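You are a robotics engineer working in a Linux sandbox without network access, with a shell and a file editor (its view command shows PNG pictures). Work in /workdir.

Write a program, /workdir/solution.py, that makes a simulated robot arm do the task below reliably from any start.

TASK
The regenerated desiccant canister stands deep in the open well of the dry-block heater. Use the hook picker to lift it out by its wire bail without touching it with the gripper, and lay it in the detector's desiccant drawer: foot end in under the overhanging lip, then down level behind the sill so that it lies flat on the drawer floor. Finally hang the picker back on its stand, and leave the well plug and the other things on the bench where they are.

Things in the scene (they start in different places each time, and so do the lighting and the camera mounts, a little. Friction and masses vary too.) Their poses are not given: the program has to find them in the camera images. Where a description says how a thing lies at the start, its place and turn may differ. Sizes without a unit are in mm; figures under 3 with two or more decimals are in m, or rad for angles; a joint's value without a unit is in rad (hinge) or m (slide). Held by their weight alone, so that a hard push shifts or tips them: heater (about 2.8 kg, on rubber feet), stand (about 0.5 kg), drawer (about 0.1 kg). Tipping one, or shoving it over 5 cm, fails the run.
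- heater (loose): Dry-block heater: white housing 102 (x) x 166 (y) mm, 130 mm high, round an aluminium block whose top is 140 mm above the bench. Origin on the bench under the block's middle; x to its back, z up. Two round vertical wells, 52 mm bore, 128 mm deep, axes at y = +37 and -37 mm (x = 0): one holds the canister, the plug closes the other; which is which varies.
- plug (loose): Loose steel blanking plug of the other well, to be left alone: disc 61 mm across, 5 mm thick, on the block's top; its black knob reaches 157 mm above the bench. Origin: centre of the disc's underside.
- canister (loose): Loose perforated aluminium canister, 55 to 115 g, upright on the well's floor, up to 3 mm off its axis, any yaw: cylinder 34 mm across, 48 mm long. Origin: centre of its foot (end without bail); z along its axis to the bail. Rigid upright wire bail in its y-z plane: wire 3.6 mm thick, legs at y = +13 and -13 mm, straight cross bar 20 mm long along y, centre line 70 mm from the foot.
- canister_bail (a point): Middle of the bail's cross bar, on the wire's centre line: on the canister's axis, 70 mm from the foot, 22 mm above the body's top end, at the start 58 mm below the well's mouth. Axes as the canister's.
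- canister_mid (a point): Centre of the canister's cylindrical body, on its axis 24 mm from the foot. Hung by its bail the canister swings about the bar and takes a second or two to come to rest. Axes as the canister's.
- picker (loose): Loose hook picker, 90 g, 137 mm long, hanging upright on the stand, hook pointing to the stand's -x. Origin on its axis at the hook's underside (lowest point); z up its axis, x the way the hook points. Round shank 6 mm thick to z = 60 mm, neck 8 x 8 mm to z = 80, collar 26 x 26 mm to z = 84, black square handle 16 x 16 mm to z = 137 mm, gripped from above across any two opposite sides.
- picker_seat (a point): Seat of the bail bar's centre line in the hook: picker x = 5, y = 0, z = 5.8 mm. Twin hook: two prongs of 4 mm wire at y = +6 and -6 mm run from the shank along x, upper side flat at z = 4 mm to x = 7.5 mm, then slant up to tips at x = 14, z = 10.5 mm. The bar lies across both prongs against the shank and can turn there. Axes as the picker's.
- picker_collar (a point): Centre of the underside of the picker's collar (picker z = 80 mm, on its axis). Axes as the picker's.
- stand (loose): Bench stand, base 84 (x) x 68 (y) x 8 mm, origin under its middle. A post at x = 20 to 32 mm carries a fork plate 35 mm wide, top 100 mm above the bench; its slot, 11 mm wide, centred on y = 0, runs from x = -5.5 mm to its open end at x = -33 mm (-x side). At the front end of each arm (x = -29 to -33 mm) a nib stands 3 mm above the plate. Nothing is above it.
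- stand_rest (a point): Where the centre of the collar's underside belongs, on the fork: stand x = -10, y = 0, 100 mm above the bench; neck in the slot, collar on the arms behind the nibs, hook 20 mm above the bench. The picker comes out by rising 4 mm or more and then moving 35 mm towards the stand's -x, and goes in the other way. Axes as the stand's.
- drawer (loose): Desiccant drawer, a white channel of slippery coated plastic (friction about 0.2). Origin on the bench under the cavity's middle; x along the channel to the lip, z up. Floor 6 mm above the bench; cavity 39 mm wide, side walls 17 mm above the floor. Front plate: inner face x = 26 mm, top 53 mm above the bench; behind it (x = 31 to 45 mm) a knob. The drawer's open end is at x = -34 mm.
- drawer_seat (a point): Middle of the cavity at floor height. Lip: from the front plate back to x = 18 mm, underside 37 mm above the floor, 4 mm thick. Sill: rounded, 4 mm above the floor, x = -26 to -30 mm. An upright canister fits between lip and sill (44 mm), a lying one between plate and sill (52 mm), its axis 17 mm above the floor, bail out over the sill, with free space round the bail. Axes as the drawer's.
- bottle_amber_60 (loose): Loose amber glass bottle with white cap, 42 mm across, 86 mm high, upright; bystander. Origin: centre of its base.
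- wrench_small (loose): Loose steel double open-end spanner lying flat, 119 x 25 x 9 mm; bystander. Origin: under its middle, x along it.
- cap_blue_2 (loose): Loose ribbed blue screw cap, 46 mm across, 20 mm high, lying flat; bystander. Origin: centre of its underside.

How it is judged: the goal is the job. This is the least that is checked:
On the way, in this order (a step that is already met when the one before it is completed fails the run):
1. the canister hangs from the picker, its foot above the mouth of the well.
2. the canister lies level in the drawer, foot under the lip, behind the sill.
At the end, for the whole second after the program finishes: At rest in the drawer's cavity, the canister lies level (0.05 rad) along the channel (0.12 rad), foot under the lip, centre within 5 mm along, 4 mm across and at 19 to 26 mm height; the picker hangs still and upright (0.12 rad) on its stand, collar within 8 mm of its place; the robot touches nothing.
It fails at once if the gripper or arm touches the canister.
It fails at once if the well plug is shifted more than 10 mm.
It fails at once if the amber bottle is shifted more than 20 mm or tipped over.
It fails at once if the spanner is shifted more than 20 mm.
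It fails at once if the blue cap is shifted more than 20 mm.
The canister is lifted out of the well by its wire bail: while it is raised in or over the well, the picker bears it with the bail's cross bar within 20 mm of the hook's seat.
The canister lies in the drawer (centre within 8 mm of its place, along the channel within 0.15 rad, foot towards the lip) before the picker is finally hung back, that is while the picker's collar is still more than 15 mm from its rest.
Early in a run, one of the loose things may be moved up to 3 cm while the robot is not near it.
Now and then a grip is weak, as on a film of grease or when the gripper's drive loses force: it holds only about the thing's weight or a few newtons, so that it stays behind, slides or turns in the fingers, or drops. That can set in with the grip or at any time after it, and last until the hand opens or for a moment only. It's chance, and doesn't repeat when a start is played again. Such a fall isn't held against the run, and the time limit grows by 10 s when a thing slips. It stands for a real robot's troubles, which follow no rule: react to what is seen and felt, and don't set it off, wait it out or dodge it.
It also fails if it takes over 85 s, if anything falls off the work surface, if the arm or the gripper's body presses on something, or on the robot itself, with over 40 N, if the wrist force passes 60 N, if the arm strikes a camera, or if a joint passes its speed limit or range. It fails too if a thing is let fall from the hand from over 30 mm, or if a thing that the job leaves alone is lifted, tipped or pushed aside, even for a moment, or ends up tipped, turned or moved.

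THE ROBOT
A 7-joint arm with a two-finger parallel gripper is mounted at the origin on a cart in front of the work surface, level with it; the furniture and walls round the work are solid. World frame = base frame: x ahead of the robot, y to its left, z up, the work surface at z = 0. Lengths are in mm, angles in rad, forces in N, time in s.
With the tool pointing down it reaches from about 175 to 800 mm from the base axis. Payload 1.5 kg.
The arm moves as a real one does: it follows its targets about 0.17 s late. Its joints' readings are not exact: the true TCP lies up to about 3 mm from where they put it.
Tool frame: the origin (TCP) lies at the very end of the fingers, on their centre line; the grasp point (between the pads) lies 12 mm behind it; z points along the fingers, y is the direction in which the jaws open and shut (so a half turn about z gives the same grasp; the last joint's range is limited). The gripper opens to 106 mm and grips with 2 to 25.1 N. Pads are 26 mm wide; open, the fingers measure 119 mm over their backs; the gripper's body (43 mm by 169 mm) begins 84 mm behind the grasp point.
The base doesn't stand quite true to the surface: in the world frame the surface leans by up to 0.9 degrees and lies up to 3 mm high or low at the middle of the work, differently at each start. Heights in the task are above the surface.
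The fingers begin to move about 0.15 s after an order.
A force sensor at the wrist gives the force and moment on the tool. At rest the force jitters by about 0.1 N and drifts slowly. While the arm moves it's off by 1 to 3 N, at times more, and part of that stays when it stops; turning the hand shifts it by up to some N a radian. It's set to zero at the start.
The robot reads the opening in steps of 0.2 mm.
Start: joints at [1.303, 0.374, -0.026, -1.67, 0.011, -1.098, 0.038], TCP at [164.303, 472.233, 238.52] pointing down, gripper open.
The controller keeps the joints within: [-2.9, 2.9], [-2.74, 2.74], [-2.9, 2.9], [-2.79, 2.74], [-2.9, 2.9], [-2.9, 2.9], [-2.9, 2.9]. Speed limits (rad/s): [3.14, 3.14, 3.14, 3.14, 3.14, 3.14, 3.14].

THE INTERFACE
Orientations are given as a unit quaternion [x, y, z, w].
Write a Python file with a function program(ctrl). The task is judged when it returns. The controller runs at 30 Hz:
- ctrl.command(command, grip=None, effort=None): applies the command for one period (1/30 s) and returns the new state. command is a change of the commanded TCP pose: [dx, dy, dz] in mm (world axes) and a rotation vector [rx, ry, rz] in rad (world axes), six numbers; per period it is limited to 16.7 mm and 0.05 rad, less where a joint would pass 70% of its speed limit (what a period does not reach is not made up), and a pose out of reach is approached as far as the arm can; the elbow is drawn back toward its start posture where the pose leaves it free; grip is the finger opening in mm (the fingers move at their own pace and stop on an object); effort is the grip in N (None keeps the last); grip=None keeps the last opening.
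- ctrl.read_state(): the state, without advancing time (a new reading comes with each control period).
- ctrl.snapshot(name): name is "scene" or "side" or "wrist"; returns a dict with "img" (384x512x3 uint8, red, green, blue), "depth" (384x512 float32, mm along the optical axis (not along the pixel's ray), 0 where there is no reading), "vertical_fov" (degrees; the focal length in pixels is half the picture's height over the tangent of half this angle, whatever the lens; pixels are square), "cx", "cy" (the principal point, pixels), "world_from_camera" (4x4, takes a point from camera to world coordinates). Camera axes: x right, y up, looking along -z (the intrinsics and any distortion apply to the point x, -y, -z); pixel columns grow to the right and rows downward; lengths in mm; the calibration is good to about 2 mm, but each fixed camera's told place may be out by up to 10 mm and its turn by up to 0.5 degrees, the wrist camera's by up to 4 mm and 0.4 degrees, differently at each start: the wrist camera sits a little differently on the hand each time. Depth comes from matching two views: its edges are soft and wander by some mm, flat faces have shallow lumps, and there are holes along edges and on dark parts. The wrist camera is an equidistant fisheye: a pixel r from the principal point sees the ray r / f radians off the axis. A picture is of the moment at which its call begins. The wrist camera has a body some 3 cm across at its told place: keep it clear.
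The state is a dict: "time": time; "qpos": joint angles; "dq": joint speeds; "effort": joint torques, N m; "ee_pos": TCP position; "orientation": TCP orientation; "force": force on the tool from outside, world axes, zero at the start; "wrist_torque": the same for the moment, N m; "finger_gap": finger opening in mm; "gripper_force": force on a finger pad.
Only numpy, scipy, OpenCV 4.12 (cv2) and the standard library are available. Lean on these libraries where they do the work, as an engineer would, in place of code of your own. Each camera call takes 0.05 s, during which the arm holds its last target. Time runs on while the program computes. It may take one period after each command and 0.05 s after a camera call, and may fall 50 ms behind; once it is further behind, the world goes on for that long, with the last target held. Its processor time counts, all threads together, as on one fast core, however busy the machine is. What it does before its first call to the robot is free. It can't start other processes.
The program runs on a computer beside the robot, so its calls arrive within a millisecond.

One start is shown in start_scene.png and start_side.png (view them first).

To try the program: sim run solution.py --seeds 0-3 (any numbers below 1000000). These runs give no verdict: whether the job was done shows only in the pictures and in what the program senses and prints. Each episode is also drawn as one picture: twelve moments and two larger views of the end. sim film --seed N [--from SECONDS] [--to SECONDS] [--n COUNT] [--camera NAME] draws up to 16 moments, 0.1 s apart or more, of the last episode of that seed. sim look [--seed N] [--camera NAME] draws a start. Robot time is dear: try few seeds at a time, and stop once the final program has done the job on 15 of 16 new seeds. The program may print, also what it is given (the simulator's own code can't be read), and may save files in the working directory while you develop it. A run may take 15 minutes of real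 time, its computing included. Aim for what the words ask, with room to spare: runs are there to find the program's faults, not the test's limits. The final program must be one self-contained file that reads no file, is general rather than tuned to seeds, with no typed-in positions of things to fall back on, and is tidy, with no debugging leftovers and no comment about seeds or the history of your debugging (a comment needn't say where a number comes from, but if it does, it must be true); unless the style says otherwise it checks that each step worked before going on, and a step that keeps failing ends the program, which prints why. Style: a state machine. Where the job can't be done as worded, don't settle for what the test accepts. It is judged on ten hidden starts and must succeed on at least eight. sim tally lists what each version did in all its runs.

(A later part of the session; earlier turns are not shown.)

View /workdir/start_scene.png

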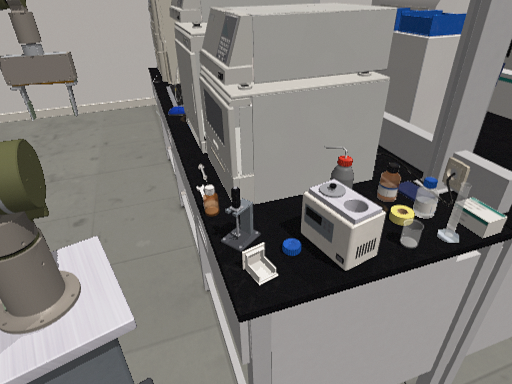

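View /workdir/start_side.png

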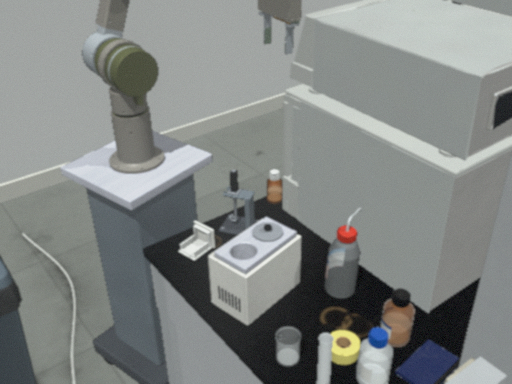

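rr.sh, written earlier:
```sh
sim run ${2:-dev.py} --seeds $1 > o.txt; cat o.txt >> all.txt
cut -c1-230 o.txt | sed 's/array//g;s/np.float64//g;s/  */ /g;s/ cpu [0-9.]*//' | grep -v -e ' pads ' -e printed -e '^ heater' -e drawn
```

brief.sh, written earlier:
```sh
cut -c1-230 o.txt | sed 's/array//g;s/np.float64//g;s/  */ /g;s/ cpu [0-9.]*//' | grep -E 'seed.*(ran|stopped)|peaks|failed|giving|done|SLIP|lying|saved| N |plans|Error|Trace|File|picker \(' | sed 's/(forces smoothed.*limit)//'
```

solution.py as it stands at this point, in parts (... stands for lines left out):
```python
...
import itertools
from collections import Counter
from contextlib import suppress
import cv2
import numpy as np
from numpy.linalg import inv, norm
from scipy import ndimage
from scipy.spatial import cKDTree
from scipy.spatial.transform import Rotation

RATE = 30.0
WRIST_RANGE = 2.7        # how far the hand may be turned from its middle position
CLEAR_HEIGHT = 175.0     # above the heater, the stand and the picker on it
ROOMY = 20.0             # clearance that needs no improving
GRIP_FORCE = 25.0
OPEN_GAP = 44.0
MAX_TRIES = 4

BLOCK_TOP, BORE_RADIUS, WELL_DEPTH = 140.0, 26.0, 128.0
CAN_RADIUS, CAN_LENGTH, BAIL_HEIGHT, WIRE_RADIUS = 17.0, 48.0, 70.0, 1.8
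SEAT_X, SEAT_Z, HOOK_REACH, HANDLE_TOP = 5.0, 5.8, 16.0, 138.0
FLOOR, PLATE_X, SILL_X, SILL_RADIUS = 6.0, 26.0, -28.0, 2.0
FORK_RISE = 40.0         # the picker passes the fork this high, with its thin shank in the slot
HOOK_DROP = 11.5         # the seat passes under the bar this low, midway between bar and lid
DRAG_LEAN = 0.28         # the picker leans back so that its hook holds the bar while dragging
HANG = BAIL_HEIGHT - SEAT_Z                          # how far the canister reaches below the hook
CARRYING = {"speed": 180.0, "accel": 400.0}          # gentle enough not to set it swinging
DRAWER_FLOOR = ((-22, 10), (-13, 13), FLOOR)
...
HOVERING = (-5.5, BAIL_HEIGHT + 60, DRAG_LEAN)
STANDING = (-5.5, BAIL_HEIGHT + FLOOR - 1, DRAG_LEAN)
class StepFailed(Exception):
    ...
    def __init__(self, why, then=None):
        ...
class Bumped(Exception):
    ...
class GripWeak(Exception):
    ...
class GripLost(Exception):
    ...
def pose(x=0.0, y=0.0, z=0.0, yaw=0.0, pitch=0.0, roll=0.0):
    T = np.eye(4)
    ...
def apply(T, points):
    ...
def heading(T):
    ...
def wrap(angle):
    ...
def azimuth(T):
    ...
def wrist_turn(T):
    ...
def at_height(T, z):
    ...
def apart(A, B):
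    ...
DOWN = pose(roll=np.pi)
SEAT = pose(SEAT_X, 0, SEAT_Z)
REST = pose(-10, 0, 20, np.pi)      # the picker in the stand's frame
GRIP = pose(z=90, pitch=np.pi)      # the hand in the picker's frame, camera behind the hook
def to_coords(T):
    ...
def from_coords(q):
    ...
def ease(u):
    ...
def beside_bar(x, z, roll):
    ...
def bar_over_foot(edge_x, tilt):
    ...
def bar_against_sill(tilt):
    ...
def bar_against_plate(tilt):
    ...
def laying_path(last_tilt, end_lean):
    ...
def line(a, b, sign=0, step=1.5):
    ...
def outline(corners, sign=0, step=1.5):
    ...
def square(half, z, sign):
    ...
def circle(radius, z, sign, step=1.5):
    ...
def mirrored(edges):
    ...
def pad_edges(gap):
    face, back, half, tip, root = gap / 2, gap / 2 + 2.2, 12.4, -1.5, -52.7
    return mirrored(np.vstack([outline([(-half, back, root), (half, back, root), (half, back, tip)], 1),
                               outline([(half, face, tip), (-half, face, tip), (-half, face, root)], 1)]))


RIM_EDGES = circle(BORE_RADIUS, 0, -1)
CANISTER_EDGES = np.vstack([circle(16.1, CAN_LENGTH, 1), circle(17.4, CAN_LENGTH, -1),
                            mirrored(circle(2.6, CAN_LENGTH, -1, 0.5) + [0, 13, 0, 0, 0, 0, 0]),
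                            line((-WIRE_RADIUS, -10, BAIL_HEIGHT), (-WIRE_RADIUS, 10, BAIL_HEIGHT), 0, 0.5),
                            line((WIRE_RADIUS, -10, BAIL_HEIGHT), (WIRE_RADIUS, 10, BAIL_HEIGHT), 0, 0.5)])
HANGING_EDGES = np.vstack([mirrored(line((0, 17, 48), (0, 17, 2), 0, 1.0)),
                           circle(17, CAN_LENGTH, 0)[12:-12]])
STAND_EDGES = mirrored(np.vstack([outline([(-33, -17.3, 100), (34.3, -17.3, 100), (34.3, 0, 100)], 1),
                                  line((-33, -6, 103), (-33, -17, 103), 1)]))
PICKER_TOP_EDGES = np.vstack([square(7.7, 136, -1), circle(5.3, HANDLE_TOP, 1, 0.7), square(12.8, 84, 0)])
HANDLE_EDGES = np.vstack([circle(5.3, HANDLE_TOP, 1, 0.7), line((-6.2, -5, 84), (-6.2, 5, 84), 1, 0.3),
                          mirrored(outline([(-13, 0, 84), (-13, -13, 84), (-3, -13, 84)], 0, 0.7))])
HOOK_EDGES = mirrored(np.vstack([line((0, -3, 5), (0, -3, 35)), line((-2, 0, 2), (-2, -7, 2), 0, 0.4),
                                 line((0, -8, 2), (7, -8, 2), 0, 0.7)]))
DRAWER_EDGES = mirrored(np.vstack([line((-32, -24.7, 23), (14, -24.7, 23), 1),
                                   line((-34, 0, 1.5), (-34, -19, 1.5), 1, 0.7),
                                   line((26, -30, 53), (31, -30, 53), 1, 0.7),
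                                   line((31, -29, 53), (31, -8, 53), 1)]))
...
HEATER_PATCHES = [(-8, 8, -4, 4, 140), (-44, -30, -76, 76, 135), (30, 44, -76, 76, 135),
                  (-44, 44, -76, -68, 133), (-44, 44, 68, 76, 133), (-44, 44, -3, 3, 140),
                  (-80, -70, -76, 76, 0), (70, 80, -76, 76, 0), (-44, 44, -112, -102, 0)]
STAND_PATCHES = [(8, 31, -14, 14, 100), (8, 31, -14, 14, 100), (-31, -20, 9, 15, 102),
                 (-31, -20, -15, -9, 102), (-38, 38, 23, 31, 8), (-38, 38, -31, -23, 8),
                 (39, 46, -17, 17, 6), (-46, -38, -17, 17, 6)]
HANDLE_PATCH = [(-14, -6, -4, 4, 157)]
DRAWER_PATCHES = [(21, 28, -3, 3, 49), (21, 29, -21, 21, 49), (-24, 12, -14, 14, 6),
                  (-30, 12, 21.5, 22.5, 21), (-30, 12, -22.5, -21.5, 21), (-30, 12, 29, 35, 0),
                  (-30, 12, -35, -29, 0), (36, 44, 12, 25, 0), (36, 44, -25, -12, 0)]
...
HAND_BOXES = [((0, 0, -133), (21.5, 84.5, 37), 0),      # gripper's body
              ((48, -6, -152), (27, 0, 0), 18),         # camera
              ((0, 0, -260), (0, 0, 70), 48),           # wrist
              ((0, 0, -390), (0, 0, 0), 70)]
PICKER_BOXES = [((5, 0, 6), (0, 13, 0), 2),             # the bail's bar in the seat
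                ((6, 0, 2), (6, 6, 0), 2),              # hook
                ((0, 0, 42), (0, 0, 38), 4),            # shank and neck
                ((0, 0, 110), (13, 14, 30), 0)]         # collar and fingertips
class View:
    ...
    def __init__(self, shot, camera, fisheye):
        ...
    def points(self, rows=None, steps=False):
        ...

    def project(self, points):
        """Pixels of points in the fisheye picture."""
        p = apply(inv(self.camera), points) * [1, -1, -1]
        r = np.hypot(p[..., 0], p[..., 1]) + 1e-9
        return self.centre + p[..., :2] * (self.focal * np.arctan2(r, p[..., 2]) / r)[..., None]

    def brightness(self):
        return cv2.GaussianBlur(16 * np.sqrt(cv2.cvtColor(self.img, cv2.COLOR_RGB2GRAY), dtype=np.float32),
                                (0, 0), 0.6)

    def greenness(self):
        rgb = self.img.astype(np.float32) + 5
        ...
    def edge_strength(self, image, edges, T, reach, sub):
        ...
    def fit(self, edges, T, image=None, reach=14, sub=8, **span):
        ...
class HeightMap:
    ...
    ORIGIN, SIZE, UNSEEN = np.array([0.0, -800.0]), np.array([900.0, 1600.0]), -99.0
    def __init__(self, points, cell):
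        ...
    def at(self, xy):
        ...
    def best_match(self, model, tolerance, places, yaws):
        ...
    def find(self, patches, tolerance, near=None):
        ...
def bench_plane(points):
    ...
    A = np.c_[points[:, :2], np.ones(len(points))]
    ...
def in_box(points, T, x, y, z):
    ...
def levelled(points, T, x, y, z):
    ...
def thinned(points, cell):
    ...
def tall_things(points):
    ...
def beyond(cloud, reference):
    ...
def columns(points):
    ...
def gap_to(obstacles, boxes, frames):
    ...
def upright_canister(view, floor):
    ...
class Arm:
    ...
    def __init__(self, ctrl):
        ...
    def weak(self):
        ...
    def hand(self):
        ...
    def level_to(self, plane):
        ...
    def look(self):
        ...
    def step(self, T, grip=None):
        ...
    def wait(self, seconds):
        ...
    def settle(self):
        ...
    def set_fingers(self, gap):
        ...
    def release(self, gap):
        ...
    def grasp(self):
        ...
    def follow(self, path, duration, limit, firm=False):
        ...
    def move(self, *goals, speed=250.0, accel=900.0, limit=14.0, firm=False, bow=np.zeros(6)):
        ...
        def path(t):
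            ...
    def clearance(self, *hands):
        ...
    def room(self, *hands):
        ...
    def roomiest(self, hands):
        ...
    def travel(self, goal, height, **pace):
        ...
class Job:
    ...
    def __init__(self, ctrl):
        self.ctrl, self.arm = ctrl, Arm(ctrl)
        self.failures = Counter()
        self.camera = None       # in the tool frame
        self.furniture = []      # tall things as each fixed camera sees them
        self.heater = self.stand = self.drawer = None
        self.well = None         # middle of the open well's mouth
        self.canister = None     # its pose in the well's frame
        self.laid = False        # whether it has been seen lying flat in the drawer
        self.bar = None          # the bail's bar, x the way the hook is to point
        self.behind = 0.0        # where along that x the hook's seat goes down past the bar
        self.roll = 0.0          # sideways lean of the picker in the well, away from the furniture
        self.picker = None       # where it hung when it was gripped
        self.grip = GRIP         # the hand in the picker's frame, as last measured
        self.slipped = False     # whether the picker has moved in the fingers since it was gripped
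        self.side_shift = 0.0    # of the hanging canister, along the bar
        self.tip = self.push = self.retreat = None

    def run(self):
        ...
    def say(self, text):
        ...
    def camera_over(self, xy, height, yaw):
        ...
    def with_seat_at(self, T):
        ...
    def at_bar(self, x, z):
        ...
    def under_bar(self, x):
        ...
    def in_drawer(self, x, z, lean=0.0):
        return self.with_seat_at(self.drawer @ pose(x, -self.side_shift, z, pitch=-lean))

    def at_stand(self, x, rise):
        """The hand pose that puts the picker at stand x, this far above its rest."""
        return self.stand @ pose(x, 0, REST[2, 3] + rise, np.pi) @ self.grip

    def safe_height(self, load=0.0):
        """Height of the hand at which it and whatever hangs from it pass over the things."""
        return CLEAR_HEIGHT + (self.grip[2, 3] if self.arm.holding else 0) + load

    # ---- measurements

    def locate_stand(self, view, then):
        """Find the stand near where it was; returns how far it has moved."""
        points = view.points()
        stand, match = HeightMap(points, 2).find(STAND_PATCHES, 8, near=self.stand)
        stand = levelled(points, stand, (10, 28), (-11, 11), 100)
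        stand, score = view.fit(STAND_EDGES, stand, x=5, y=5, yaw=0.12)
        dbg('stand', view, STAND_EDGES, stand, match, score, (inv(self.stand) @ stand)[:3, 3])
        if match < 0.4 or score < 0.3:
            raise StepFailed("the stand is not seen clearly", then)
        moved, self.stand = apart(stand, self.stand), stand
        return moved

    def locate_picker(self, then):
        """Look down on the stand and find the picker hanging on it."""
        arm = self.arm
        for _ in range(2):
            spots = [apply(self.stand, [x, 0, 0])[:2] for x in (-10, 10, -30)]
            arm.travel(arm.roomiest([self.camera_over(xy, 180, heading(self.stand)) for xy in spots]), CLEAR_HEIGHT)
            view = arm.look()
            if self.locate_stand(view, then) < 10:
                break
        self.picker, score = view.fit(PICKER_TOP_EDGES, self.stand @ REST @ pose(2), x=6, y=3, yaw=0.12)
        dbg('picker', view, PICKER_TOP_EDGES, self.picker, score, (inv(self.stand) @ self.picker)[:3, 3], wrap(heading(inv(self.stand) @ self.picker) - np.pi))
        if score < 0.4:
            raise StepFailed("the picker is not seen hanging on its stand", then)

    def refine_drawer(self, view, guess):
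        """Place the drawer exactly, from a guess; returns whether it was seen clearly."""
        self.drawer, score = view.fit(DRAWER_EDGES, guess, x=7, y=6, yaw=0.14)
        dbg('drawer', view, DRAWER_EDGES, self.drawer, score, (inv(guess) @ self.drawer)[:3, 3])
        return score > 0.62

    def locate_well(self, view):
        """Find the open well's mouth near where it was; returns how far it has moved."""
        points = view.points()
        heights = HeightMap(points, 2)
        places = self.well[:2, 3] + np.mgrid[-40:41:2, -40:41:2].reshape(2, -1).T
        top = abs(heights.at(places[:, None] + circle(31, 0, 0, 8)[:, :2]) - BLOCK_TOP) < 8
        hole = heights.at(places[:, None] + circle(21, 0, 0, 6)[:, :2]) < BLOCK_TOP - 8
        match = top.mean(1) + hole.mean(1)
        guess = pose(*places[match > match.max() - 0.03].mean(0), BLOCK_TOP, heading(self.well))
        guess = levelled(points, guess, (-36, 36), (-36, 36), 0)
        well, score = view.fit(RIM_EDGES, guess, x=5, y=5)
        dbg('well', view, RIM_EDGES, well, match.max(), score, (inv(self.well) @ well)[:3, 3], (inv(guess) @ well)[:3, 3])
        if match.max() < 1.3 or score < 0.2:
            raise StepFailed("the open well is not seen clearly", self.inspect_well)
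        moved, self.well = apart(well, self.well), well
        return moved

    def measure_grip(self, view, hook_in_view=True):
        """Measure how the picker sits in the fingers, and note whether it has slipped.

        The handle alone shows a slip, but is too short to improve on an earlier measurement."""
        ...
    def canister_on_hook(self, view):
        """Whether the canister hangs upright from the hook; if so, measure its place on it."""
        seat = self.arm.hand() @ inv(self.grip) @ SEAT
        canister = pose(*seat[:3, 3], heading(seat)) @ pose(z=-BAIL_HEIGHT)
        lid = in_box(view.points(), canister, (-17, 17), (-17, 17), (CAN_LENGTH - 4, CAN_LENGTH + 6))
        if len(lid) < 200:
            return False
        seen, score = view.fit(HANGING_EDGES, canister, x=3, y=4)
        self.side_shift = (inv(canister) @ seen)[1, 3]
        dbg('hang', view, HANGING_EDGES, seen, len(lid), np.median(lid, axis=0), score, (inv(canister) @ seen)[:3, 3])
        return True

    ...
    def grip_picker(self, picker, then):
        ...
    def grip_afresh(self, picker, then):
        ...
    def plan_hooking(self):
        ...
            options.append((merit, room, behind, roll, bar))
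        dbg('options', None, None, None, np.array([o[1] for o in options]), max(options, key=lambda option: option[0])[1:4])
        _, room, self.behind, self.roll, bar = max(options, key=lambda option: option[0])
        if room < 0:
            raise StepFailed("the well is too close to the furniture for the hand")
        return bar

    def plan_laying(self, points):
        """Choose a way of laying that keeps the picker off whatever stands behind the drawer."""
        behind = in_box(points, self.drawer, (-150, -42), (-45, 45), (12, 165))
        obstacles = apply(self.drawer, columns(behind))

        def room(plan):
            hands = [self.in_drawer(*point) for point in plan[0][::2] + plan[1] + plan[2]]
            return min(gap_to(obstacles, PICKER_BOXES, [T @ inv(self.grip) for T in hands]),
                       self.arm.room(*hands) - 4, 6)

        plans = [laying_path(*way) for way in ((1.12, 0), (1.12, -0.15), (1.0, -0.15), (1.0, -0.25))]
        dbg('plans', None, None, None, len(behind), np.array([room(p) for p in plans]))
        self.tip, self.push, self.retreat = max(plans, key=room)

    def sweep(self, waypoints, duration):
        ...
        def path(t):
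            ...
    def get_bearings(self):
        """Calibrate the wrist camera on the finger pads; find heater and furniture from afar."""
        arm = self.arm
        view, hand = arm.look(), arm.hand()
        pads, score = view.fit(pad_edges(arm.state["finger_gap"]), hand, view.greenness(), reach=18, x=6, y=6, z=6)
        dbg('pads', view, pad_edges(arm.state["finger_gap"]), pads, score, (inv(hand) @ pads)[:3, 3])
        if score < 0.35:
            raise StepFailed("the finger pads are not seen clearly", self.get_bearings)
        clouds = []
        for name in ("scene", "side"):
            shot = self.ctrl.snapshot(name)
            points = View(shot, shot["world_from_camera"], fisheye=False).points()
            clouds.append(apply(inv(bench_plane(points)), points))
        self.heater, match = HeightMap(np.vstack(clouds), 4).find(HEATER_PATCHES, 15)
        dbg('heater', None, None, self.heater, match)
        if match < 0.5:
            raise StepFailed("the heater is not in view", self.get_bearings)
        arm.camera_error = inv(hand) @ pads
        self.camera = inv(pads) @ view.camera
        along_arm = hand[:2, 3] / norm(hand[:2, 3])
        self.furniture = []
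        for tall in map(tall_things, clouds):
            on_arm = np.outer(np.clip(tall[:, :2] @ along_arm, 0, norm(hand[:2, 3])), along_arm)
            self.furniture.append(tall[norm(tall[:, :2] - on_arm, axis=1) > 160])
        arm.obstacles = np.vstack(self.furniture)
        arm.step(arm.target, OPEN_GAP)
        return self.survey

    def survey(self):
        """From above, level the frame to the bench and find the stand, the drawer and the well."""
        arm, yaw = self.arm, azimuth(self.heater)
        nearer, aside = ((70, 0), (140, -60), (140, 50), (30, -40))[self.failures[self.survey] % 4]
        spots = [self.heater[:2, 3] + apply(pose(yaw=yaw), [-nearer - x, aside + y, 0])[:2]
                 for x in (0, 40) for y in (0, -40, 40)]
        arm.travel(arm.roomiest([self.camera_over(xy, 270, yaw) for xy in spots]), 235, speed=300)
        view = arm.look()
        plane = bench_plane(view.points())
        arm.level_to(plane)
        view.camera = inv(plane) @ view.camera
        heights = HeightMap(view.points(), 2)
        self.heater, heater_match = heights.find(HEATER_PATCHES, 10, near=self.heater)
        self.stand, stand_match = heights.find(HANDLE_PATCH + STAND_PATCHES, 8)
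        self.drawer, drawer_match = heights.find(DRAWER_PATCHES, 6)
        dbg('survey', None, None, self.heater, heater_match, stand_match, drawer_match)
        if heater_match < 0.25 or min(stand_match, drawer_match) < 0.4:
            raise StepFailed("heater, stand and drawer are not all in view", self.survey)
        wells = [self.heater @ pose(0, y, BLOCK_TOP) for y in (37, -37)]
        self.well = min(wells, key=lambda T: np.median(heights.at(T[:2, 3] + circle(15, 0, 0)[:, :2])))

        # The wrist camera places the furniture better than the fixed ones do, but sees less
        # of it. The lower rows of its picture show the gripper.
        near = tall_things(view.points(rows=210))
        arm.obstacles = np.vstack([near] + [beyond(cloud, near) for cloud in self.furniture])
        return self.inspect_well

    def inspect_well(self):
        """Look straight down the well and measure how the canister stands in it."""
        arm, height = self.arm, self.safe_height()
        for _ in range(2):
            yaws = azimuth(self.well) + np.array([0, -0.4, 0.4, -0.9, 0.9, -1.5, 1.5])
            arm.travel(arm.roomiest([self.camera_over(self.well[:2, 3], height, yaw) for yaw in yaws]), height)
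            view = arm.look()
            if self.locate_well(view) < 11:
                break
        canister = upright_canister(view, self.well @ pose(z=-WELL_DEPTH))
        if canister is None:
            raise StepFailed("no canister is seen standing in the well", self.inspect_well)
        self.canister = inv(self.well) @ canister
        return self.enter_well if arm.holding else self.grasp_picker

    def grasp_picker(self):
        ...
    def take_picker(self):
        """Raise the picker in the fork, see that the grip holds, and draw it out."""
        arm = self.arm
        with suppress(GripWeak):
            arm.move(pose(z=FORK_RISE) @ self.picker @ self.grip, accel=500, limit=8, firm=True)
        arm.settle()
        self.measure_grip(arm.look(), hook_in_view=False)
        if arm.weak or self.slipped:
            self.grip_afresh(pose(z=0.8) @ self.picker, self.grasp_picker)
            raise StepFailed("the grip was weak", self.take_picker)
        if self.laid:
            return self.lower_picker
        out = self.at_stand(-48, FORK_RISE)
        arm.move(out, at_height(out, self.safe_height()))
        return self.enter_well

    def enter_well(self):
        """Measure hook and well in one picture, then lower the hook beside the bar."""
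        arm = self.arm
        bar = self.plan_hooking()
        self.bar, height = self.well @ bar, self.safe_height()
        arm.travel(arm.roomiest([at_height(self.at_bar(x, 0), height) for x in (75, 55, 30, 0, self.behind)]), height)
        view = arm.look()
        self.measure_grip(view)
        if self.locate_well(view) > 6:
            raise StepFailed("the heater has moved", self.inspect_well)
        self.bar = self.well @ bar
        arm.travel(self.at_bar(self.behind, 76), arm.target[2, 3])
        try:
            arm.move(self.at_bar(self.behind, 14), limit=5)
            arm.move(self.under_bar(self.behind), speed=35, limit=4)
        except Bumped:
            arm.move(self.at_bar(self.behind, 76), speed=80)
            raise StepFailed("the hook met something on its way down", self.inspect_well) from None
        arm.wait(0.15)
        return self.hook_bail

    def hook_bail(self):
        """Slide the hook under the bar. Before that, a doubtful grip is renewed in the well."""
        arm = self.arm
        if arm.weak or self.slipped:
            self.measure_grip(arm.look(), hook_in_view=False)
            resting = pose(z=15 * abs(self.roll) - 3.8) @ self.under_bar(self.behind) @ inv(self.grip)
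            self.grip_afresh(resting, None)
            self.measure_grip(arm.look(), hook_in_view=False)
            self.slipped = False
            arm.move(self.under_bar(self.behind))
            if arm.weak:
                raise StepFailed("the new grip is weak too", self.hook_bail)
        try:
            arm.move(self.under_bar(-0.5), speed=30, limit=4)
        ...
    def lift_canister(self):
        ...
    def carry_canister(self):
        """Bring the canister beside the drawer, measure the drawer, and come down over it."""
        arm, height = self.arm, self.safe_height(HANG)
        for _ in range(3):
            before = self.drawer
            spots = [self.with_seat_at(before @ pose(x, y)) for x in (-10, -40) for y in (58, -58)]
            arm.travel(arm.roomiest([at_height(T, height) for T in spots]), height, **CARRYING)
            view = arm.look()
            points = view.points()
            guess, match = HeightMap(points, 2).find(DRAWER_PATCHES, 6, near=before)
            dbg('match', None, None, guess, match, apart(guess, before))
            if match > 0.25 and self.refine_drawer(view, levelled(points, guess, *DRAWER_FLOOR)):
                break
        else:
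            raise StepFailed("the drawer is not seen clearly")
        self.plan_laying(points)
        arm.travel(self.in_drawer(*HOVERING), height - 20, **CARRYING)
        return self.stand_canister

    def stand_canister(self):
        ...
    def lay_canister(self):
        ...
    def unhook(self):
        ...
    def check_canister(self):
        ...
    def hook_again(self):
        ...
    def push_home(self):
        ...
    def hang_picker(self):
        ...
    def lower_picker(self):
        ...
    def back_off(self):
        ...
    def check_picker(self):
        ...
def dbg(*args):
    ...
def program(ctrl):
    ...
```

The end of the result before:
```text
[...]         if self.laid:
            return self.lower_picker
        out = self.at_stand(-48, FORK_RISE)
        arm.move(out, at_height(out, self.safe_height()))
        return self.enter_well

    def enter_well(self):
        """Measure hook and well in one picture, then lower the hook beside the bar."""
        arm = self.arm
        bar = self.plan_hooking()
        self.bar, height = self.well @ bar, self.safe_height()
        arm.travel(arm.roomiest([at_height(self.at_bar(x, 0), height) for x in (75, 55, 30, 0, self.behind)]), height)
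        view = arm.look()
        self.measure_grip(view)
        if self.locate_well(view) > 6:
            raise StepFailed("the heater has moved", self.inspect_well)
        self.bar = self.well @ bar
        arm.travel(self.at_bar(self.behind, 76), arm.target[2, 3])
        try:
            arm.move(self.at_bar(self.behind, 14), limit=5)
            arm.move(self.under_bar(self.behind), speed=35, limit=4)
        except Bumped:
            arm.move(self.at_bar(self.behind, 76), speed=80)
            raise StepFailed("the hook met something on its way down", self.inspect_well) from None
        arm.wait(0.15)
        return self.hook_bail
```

```bash
cd /workdir; python3 - <<'E'
s=open('solution.py').read()
def rep(a,b,n=1):
    global s
    assert s.count(a)==n,(a,s.count(a))
    s=s.replace(a,b)
def between(a,b,new):
    global s
    i=s.index(a);j=s.index(b,i);s=s[:i]+new+s[j:]
between("HANGING_EDGES =","STAND_EDGES",'''HANGING_EDGES = np.vstack([mirrored(line((0, CAN_RADIUS, CAN_LENGTH), (0, CAN_RADIUS, 2), 0, 2.0)),
                           circle(CAN_RADIUS, CAN_LENGTH, 1, 0.5)[48:-48]])
''')
between("        lid = in_box(view.points(), canister, (-17","        return True",'''        lid = in_box(view.points(), canister, (-22, 5), (-23, 23), (CAN_LENGTH - 4, CAN_LENGTH + 6))
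        if len(lid) < 200:
            return False
        by_depth = canister @ pose(y=lid[:, 1].mean())
        by_edges, score = view.fit(HANGING_EDGES, by_depth, x=3, y=1.5)
        self.side_shift = lid[:, 1].mean() + 0.6 * (inv(by_depth) @ by_edges)[1, 3]
        dbg('hang', view, HANGING_EDGES, by_edges, len(lid), np.median(lid, axis=0), score, (inv(canister) @ by_edges)[:3, 3])
''')
rep('''    def brightness(self):''','''    def unhidden(self, edges, T):
        """The part of an edge model that no nearer thing covers."""
        points = apply(T, edges[:, :3])
        nearest = cv2.erode(np.where(self.depth > 0, self.depth, 1e5), np.ones((5, 5), np.uint8))
        u, v = np.clip(self.project(points), 0, np.array(nearest.shape[::-1]) - 1).astype(int).T
        return edges[nearest[v, u] > -apply(inv(self.camera), points)[:, 2] - 40]

    def brightness(self):''')
between("    def refine_drawer","    def locate_well",'''    def refine_drawer(self, view, guess):
        """Place the drawer exactly, from a guess; returns whether it was seen clearly."""
        edges = view.unhidden(DRAWER_EDGES, guess)
        if len(edges) < len(DRAWER_EDGES) / 3:
            return False
        self.drawer, score = view.fit(edges, guess, x=7, y=6, yaw=0.14)
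        dbg('drawer', view, edges, self.drawer, len(edges), score, (inv(guess) @ self.drawer)[:3, 3])
        return score > 0.6

    def locate_drawer(self, view):
        """Find the empty drawer near where it was; returns whether it was seen clearly."""
        points = view.points()
        guess, match = HeightMap(points, 2).find(DRAWER_PATCHES, 6, near=self.drawer)
        dbg('match', None, None, guess, match, apart(guess, self.drawer))
        return match > 0.25 and self.refine_drawer(view, levelled(points, guess, *DRAWER_FLOOR))

    def map_furniture(self, view):
        """Add what an empty hand's camera sees of the furniture, and align the fixed cameras' maps to it."""
        self.seen_close = np.vstack([self.seen_close, tall_things(view.points(rows=ROWS_ABOVE_GRIPPER))])
        self.arm.obstacles = np.vstack([self.seen_close, *(beyond(far, self.seen_close) for far in self.seen_afar)])

''')
rep("MAX_TRIES = 4\n","MAX_TRIES = 4\nMAX_SHIFT = 40           # how far the drawer may be slid to make room behind it\nROWS_ABOVE_GRIPPER = 210  # of the wrist camera's picture\n")
rep("np.mgrid[-40:41:2, -40:41:2]","np.mgrid[-100:101:2, -100:101:2]")
rep('"""Find the open well\'s mouth near where it was; returns how far it has moved."""','"""Find the mouth of whichever well is open; returns how far it is from where it was expected."""')
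rep("""        self.furniture = []      # tall things as each fixed camera sees them
        self.heater = self.stand = self.drawer = None
""","""        self.seen_afar = []      # the furniture as each fixed camera sees it
        self.seen_close = np.empty((0, 3))
        self.stand = self.drawer = None
        self.drawer_shift = 0.0  # how far it has been slid
""")
between("        self.heater, match = HeightMap(np.vstack","    def inspect_well",'''        heights = HeightMap(np.vstack(clouds), 4)
        heater, match = heights.find(HEATER_PATCHES, 15)
        dbg('heater', None, None, heater, match)
        if match < 0.5:
            raise StepFailed("the heater is not in view", self.get_bearings)
        wells = [heater @ pose(0, y, BLOCK_TOP) for y in (37, -37)]
        self.well = min(wells, key=lambda T: heights.at(T[:2, 3] + circle(10, 0, 0)[:, :2]).mean())
        arm.camera_error = inv(hand) @ pads
        self.camera = inv(pads) @ view.camera
        reach = norm(hand[:2, 3])
        along_arm = hand[:2, 3] / reach
        for tall in map(tall_things, clouds):
            on_arm = np.outer(np.clip(tall[:, :2] @ along_arm, 0, reach), along_arm)
            self.seen_afar.append(tall[norm(tall[:, :2] - on_arm, axis=1) > 160])
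        arm.obstacles = np.vstack(self.seen_afar)
        return self.survey

    def survey(self):
        """From above the bench in front of the heater, level the frame and find stand and drawer."""
        arm, yaw = self.arm, azimuth(self.well)
        share, aside = ((0.77, 0), (0.7, 70), (0.85, -50), (0.9, 50))[self.failures[self.survey]]
        spots = [apply(pose(yaw=yaw), [share * norm(self.well[:2, 3]) - x, aside + y, 0])[:2]
                 for x in (0, 40) for y in (0, -40, -80, 40)]
        arm.travel(arm.roomiest([self.camera_over(xy, 280, yaw) for xy in spots]), 235, speed=300)
        view = arm.look()
        plane = bench_plane(view.points())
        arm.level_to(plane)
        view.camera = inv(plane) @ view.camera
        self.map_furniture(view)
        heights = HeightMap(view.points(), 2)
        self.stand, stand_match = heights.find(HANDLE_PATCH + STAND_PATCHES, 8)
        self.drawer, drawer_match = heights.find(DRAWER_PATCHES, 6)
        dbg('survey', view, None, self.drawer, stand_match, drawer_match, len(self.seen_close))
        if min(stand_match, drawer_match) < 0.5:
            raise StepFailed("the stand and the drawer are not both in view", self.survey)
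        arm.step(arm.target, OPEN_GAP)
        return self.inspect_well

''')
rep("""        for _ in range(2):
            yaws =""","""        for _ in range(3):
            yaws =""")
rep("""            view = arm.look()
            if self.locate_well(view) < 11:""","""            view = arm.look()
            if not arm.holding:
                self.map_furniture(view)
            if self.locate_well(view) < 11:""")
between("    def plan_laying","    def sweep",'''    def plan_laying(self, points, shift=0.0):
        """Choose a way of laying that keeps the picker off whatever stands behind the drawer.

        Returns the room it leaves, were the drawer slid forward by `shift`."""
        behind = in_box(points, self.drawer, (-150, -42), (-45, 45), (5.5, 165))
        obstacles = apply(self.drawer, columns(behind))

        def room(plan):
            hands = [self.in_drawer(x + shift, z, lean) for x, z, lean in plan[0][::2] + plan[1] + plan[2]]
            return min(gap_to(obstacles, PICKER_BOXES, [T @ inv(self.grip) for T in hands]),
                       self.arm.room(*hands) - 4, 6)

        plans = [laying_path(*way) for way in ((1.12, 0), (1.12, -0.15), (1.0, -0.15), (1.0, -0.25))]
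        rooms = [room(plan) for plan in plans]
        dbg('plans', None, None, None, shift, len(behind), np.array(rooms))
        self.tip, self.push, self.retreat = plans[np.argmax(rooms)]
        return max(rooms)

''')
rep('''        arm.move(out, at_height(out, self.safe_height()))
        return self.enter_well
''','''        arm.move(out, at_height(out, self.safe_height()))
        x, y = (inv(self.drawer) @ self.stand)[:2, 3]
        return self.make_room if -175 < x < 0 and abs(y) < 85 else self.enter_well

    def make_room(self):
        """With the stand close behind the drawer, slide the drawer forward as far as laying needs."""
        arm = self.arm
        arm.settle()
        view = arm.look()
        self.measure_grip(view)
        if not self.locate_drawer(view):
            arm.travel(arm.roomiest(self.drawer_views(self.safe_height())), self.safe_height())
            raise StepFailed("the drawer is not seen clearly", self.make_room)
        points = view.points()
        ahead = thinned(in_box(points, self.drawer, (52, 100), (-36, 36), (5.5, 165)), 5)
        free = min(np.min(ahead[:, 0], initial=100) - 52, MAX_SHIFT - self.drawer_shift)
        rooms = {}
        for shift in np.arange(0, max(free, 0) + 1, 8):
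            rooms[shift] = self.plan_laying(points, shift)
            if rooms[shift] >= 3:
                break
        shift = max(rooms, key=rooms.get)
        if rooms[shift] < rooms[0] + 1.5:
            return self.enter_well

        low = FLOOR + SEAT_Z + 4
        touching = PLATE_X - (HOOK_REACH - 1 - SEAT_X)       # both tips on the front plate, under the lip
        arm.travel(self.in_drawer(-3, 70), self.safe_height())
        arm.move(self.in_drawer(-3, low), speed=70, limit=5)
        arm.move(self.in_drawer(touching + shift, low), speed=30, limit=5)
        arm.wait(0.2)
        self.drawer = self.drawer @ pose(shift)
        self.drawer_shift += shift
        arm.move(self.in_drawer(-3, low), speed=50, limit=5)
        arm.wait(0.1)
        arm.move(at_height(arm.target, self.safe_height()), accel=600, limit=8)
        return self.make_room
''')
between("        for _ in range(3):\n            before = self.drawer","        arm.travel(self.in_drawer(*HOVERING)",'''        arm.travel(arm.roomiest(self.drawer_views(height)), height, **CARRYING)
        view = arm.look()
        if not self.locate_drawer(view):
            raise StepFailed("the drawer is not seen clearly", self.carry_canister)
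        if self.plan_laying(view.points()) < -6:
            raise StepFailed("there is no room behind the drawer to lay the canister down")
''')
rep('''    def safe_height(self''','''    def drawer_views(self, height):
        """Hand poses from which the camera sees the drawer past whatever the hand holds."""
        return [at_height(self.with_seat_at(self.drawer @ pose(x, y)), height) for x in (-10, -40) for y in (58, -58)]

    def safe_height(self''')
open('solution.py','w').write(s)
E
sed -i 's/|plans|options|/|plans|options|survey \\(|make_room|/' brief.sh
for s in 22 24 28 13; do bash rr.sh $s > o$s.txt & sleep 0; wait; grep -E 'seed|peaks|failed|giving|done|SLIP|lying|saved| N |plans|Error|File|survey \(|make_room|drawer \(|well \(|stand \(' o$s.txt; done
```

```text
seed 22: ran (54.51 s, 1.36 s of it while the program computed)
 peaks (forces smoothed over 0.04 s; joint_speed as a share of its limit): {'wrist_N': 2.0, 'joint_speed': 0.43}
 survey (([ 474.62, -234.02, 0. ]), 70.0) 0.816 0.833 256
 well (([ 667.23, -213.64, 138.87]), 4.0) 2.0 0.641 [12.02 2.62 -1.13] [0.25 0.63 0. ]
 well (([ 667.31, -213.68, 138.82]), 4.0) 2.0 0.631 [ 0.08 -0.04 -0.05] [1.14 0.88 0. ]
 stand (([455.04, -61.69, 0.42]), 31.4) 0.792 0.744 [-0.88 -0.29 0.42]
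 well (([ 667.66, -213.72, 138.17]), 4.0) 2.0 0.778 [ 0.35 -0.07 -0.66] [-0.58 1. 0. ]
 drawer (([ 491.21, -246.52, -1.81]), 72.7) 156 0.769 [-5.06 -0.38 0. ]
 plans 0.0 0 [6 6 6 6]
 drawer (([ 490.35, -246.12, -1.72]), 72.2) 135 0.87 [0.13 0.95 0. ]
 drawer (([ 490.29, -245.92, -1.72]), 71.7) 156 0.85 [0.17 0.11 0. ]
 lying 97 21.925 [-44.43 0.88 16.18]
 stand (([455.28, -61.31, 0.48]), 31.1) 0.855 0.706 [0.4 0.2 0.06]
 stand (([454.98, -61.69, 0.42]), 31.0) 0.709 0.738 [-0.45 -0.16 -0.06]
 53.1 s done: the canister lies in the drawer and the picker hangs on its stand
 saved 658_254
 (0.4: 0.0 N 106.0) (11.4: 25.0 N 15.8) (51.0: 0.0 N 16.7) 
seed 24: ran (64.29 s, 2.86 s of it while the program computed)
 peaks (forces smoothed over 0.04 s; joint_speed as a share of its limit): {'wrist_N': 2.05, 'joint_speed': 0.51}
 survey (([466.75, -72.22, 0. ]), 60.0) 0.734 0.881 229
 well (([ 640.31, -221.74, 138.93]), 4.0) 2.0 0.575 [ 2.22 7.03 -1.07] [-0.65 0.42 0. ]
 stand (([ 419.46, -152.39, 0.17]), 50.8) 0.775 0.678 [ 1.21 -1.98 0.17]
 13.0 s make_room
 drawer (([465.21, -75.62, -1.3 ]), 58.6) 156 0.885 [-4.47 0.72 0. ]
 plans 0.0 2266 [-11.03 -7.54 -7.54 -1.97]
 plans 8.0 2266 [-11.56 -1.63 -1.7 -9.51]
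 plans 16.0 2266 [ -4.92 -1.63 -1.55 -17.45]
 plans 24.0 2266 [ -1.02 -1.1 1.63 -25.38]
 plans 32.0 2266 [ 6. 5.81 6. -33.27]
 23.8 s make_room
 drawer (([481.53, -51.38, -2.09]), 58.6) 147 0.894 [-0.14 -0.24 0. ]
 plans 0.0 2307 [ 1.22 1.38 4.63 -26.94]
 well (([ 640.75, -221.48, 138.97]), 4.0) 2.0 0.758 [0.46 0.23 0.03] [-0.61 -0.7 0. ]
 drawer (([480.64, -50.54, -1.47]), 57.8) 156 0.799 [-3.35 1.35 0. ]
 plans 0.0 1682 [ 4.02 3.87 6. -25.91]
 drawer (([481.35, -51.49, -1.67]), 59.1) 137 0.888 [-0.42 -1.1 0. ]
 drawer (([481.84, -50.95, -1.67]), 59.2) 156 0.839 [ 0.71 -0.14 0. ]
 lying 109 22.099 [-44.17 -1.1 17.95]
 stand (([ 419.63, -152.12, 0.19]), 51.3) 0.745 0.753 [0.31 0.04 0.02]
 stand (([ 419.81, -152.65, 0.07]), 51.5) 0.764 0.748 [-0.29 -0.47 -0.12]
 62.7 s done: the canister lies in the drawer and the picker hangs on its stand
 saved 636_192
 (0.3: 0.0 N 106.0) (10.3: 25.0 N 15.8) (60.6: 0.0 N 16.7) 
seed 28: ran (54.2 s, 0.82 s of it while the program computed)
 peaks (forces smoothed over 0.04 s; joint_speed as a share of its limit): {'wrist_N': 2.19, 'joint_speed': 0.43}
 survey (([ 503.5 , -229.63, 0. ]), 62.0) 0.832 0.895 210
 well (([ 652.18, -297.59, 139.48]), -18.0) 2.0 0.685 [14.88 -8.2 -0.52] [ 1.23 -0.72 0. ]
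 well (([ 652.12, -297.45, 139.4 ]), -18.0) 2.0 0.695 [-0.1 0.11 -0.08] [-0.26 -0.21 0. ]
 stand (([444.28, -83.66, 1.98]), 38.9) 0.733 0.734 [-1.76 -0.23 1.98]
 well (([ 651.98, -297.27, 138.38]), -18.0) 2.0 0.81 [-0.19 0.13 -1.03] [1.39 0.12 0. ]
 drawer (([ 482.85, -215.11, -3.1 ]), 62.5) 124 0.866 [-4.74 0.38 0. ]
 plans 0.0 2 [6 6 6 6]
 drawer (([ 483.42, -214.79, -1.45]), 62.9) 136 0.883 [ 0.55 -0.36 0. ]
 drawer (([ 483.28, -215.05, -1.45]), 63.5) 156 0.856 [-0.29 0. 0. ]
 lying 97 22.16 [-44.2 2.38 18.88]
 stand (([444.43, -83.53, 1.71]), 39.0) 0.862 0.747 [ 0.2 0. -0.27]
 stand (([444.23, -83.74, 1.84]), 38.8) 0.748 0.73 [-0.29 -0.04 0.14]
 52.9 s done: the canister lies in the drawer and the picker hangs on its stand
 saved 652_250
 (0.3: 0.0 N 106.0) (11.3: 24.9 N 15.8) (50.7: 0.0 N 16.7) 
seed 13: ran (65.25 s, 1.42 s of it while the program computed)
 peaks (forces smoothed over 0.04 s; joint_speed as a share of its limit): {'wrist_N': 2.11, 'joint_speed': 0.52}
 survey (([ 460.25, -134.55, 0. ]), 74.0) 0.718 0.85 161
 well (([ 609.74, -173.7 , 137.43]), -12.0) 2.0 0.637 [13.45 1.31 -2.57] [ 0.74 -1.39 0. ]
 well (([ 611.37, -173.7 , 137.39]), -12.0) 2.0 0.629 [ 1.59 0.35 -0.04] [ 0.69 -0.75 0. ]
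 stand (([ 402.57, -228.84, -1.41]), 17.5) 0.749 0.667 [-1.89 -2.78 -1.41]
 13.0 s make_room
 drawer (([ 459.71, -137.71, -2.01]), 74.6) 156 0.818 [-3.46 0.61 0. ]
 plans 0.0 1969 [-1.76 0.02 0.47 0.51]
 plans 8.0 1969 [3.07 3.12 3.12 3.1 ]
 21.5 s make_room
 drawer (([ 460.07, -130.32, -2.59]), 74.9) 147 0.859 [-6.82 -2.04 0. ]
 plans 0.0 2055 [0.95 0.68 0.68 0.73]
 plans 8.0 2055 [5.37 5.16 5.16 5.13]
 27.4 s make_room
 drawer (([ 462.12, -122.37, -2.65]), 74.7) 148 0.835 [-3.65 -0.95 0. ]
 plans 0.0 2084 [6 6 6 6]
 well (([ 610.29, -172.61, 137.6 ]), -12.0) 2.0 0.752 [-1.28 0.84 0.21] [ 1.09 -0.7 0. ]
 drawer (([ 460.14, -122.64, -1.7 ]), 73.8) 156 0.789 [-3.62 2.03 0. ]
 plans 0.0 1479 [3.03 2.99 2.99 3.1 ]
 drawer (([ 461.71, -122.78, -2.64]), 74.7) 136 0.843 [ 0.3 -1.55 0. ]
 drawer (([ 462.57, -121.42, -2.64]), 75.7) 156 0.821 [ 1.54 -0.47 0. ]
 lying 99 22.381 [-44.06 -0.52 19.05]
 stand (([ 403.07, -228.65, -1.32]), 17.5) 0.811 0.721 [0.53 0.03 0.09]
 stand (([ 402.61, -228.9 , -1.48]), 17.5) 0.761 0.66 [-0.51 -0.1 -0.16]
 63.8 s done: the canister lies in the drawer and the picker hangs on its stand
 saved 604_136
 (0.3: 0.0 N 106.0) (10.4: 25.0 N 15.8) (61.7: 0.0 N 16.7)
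```

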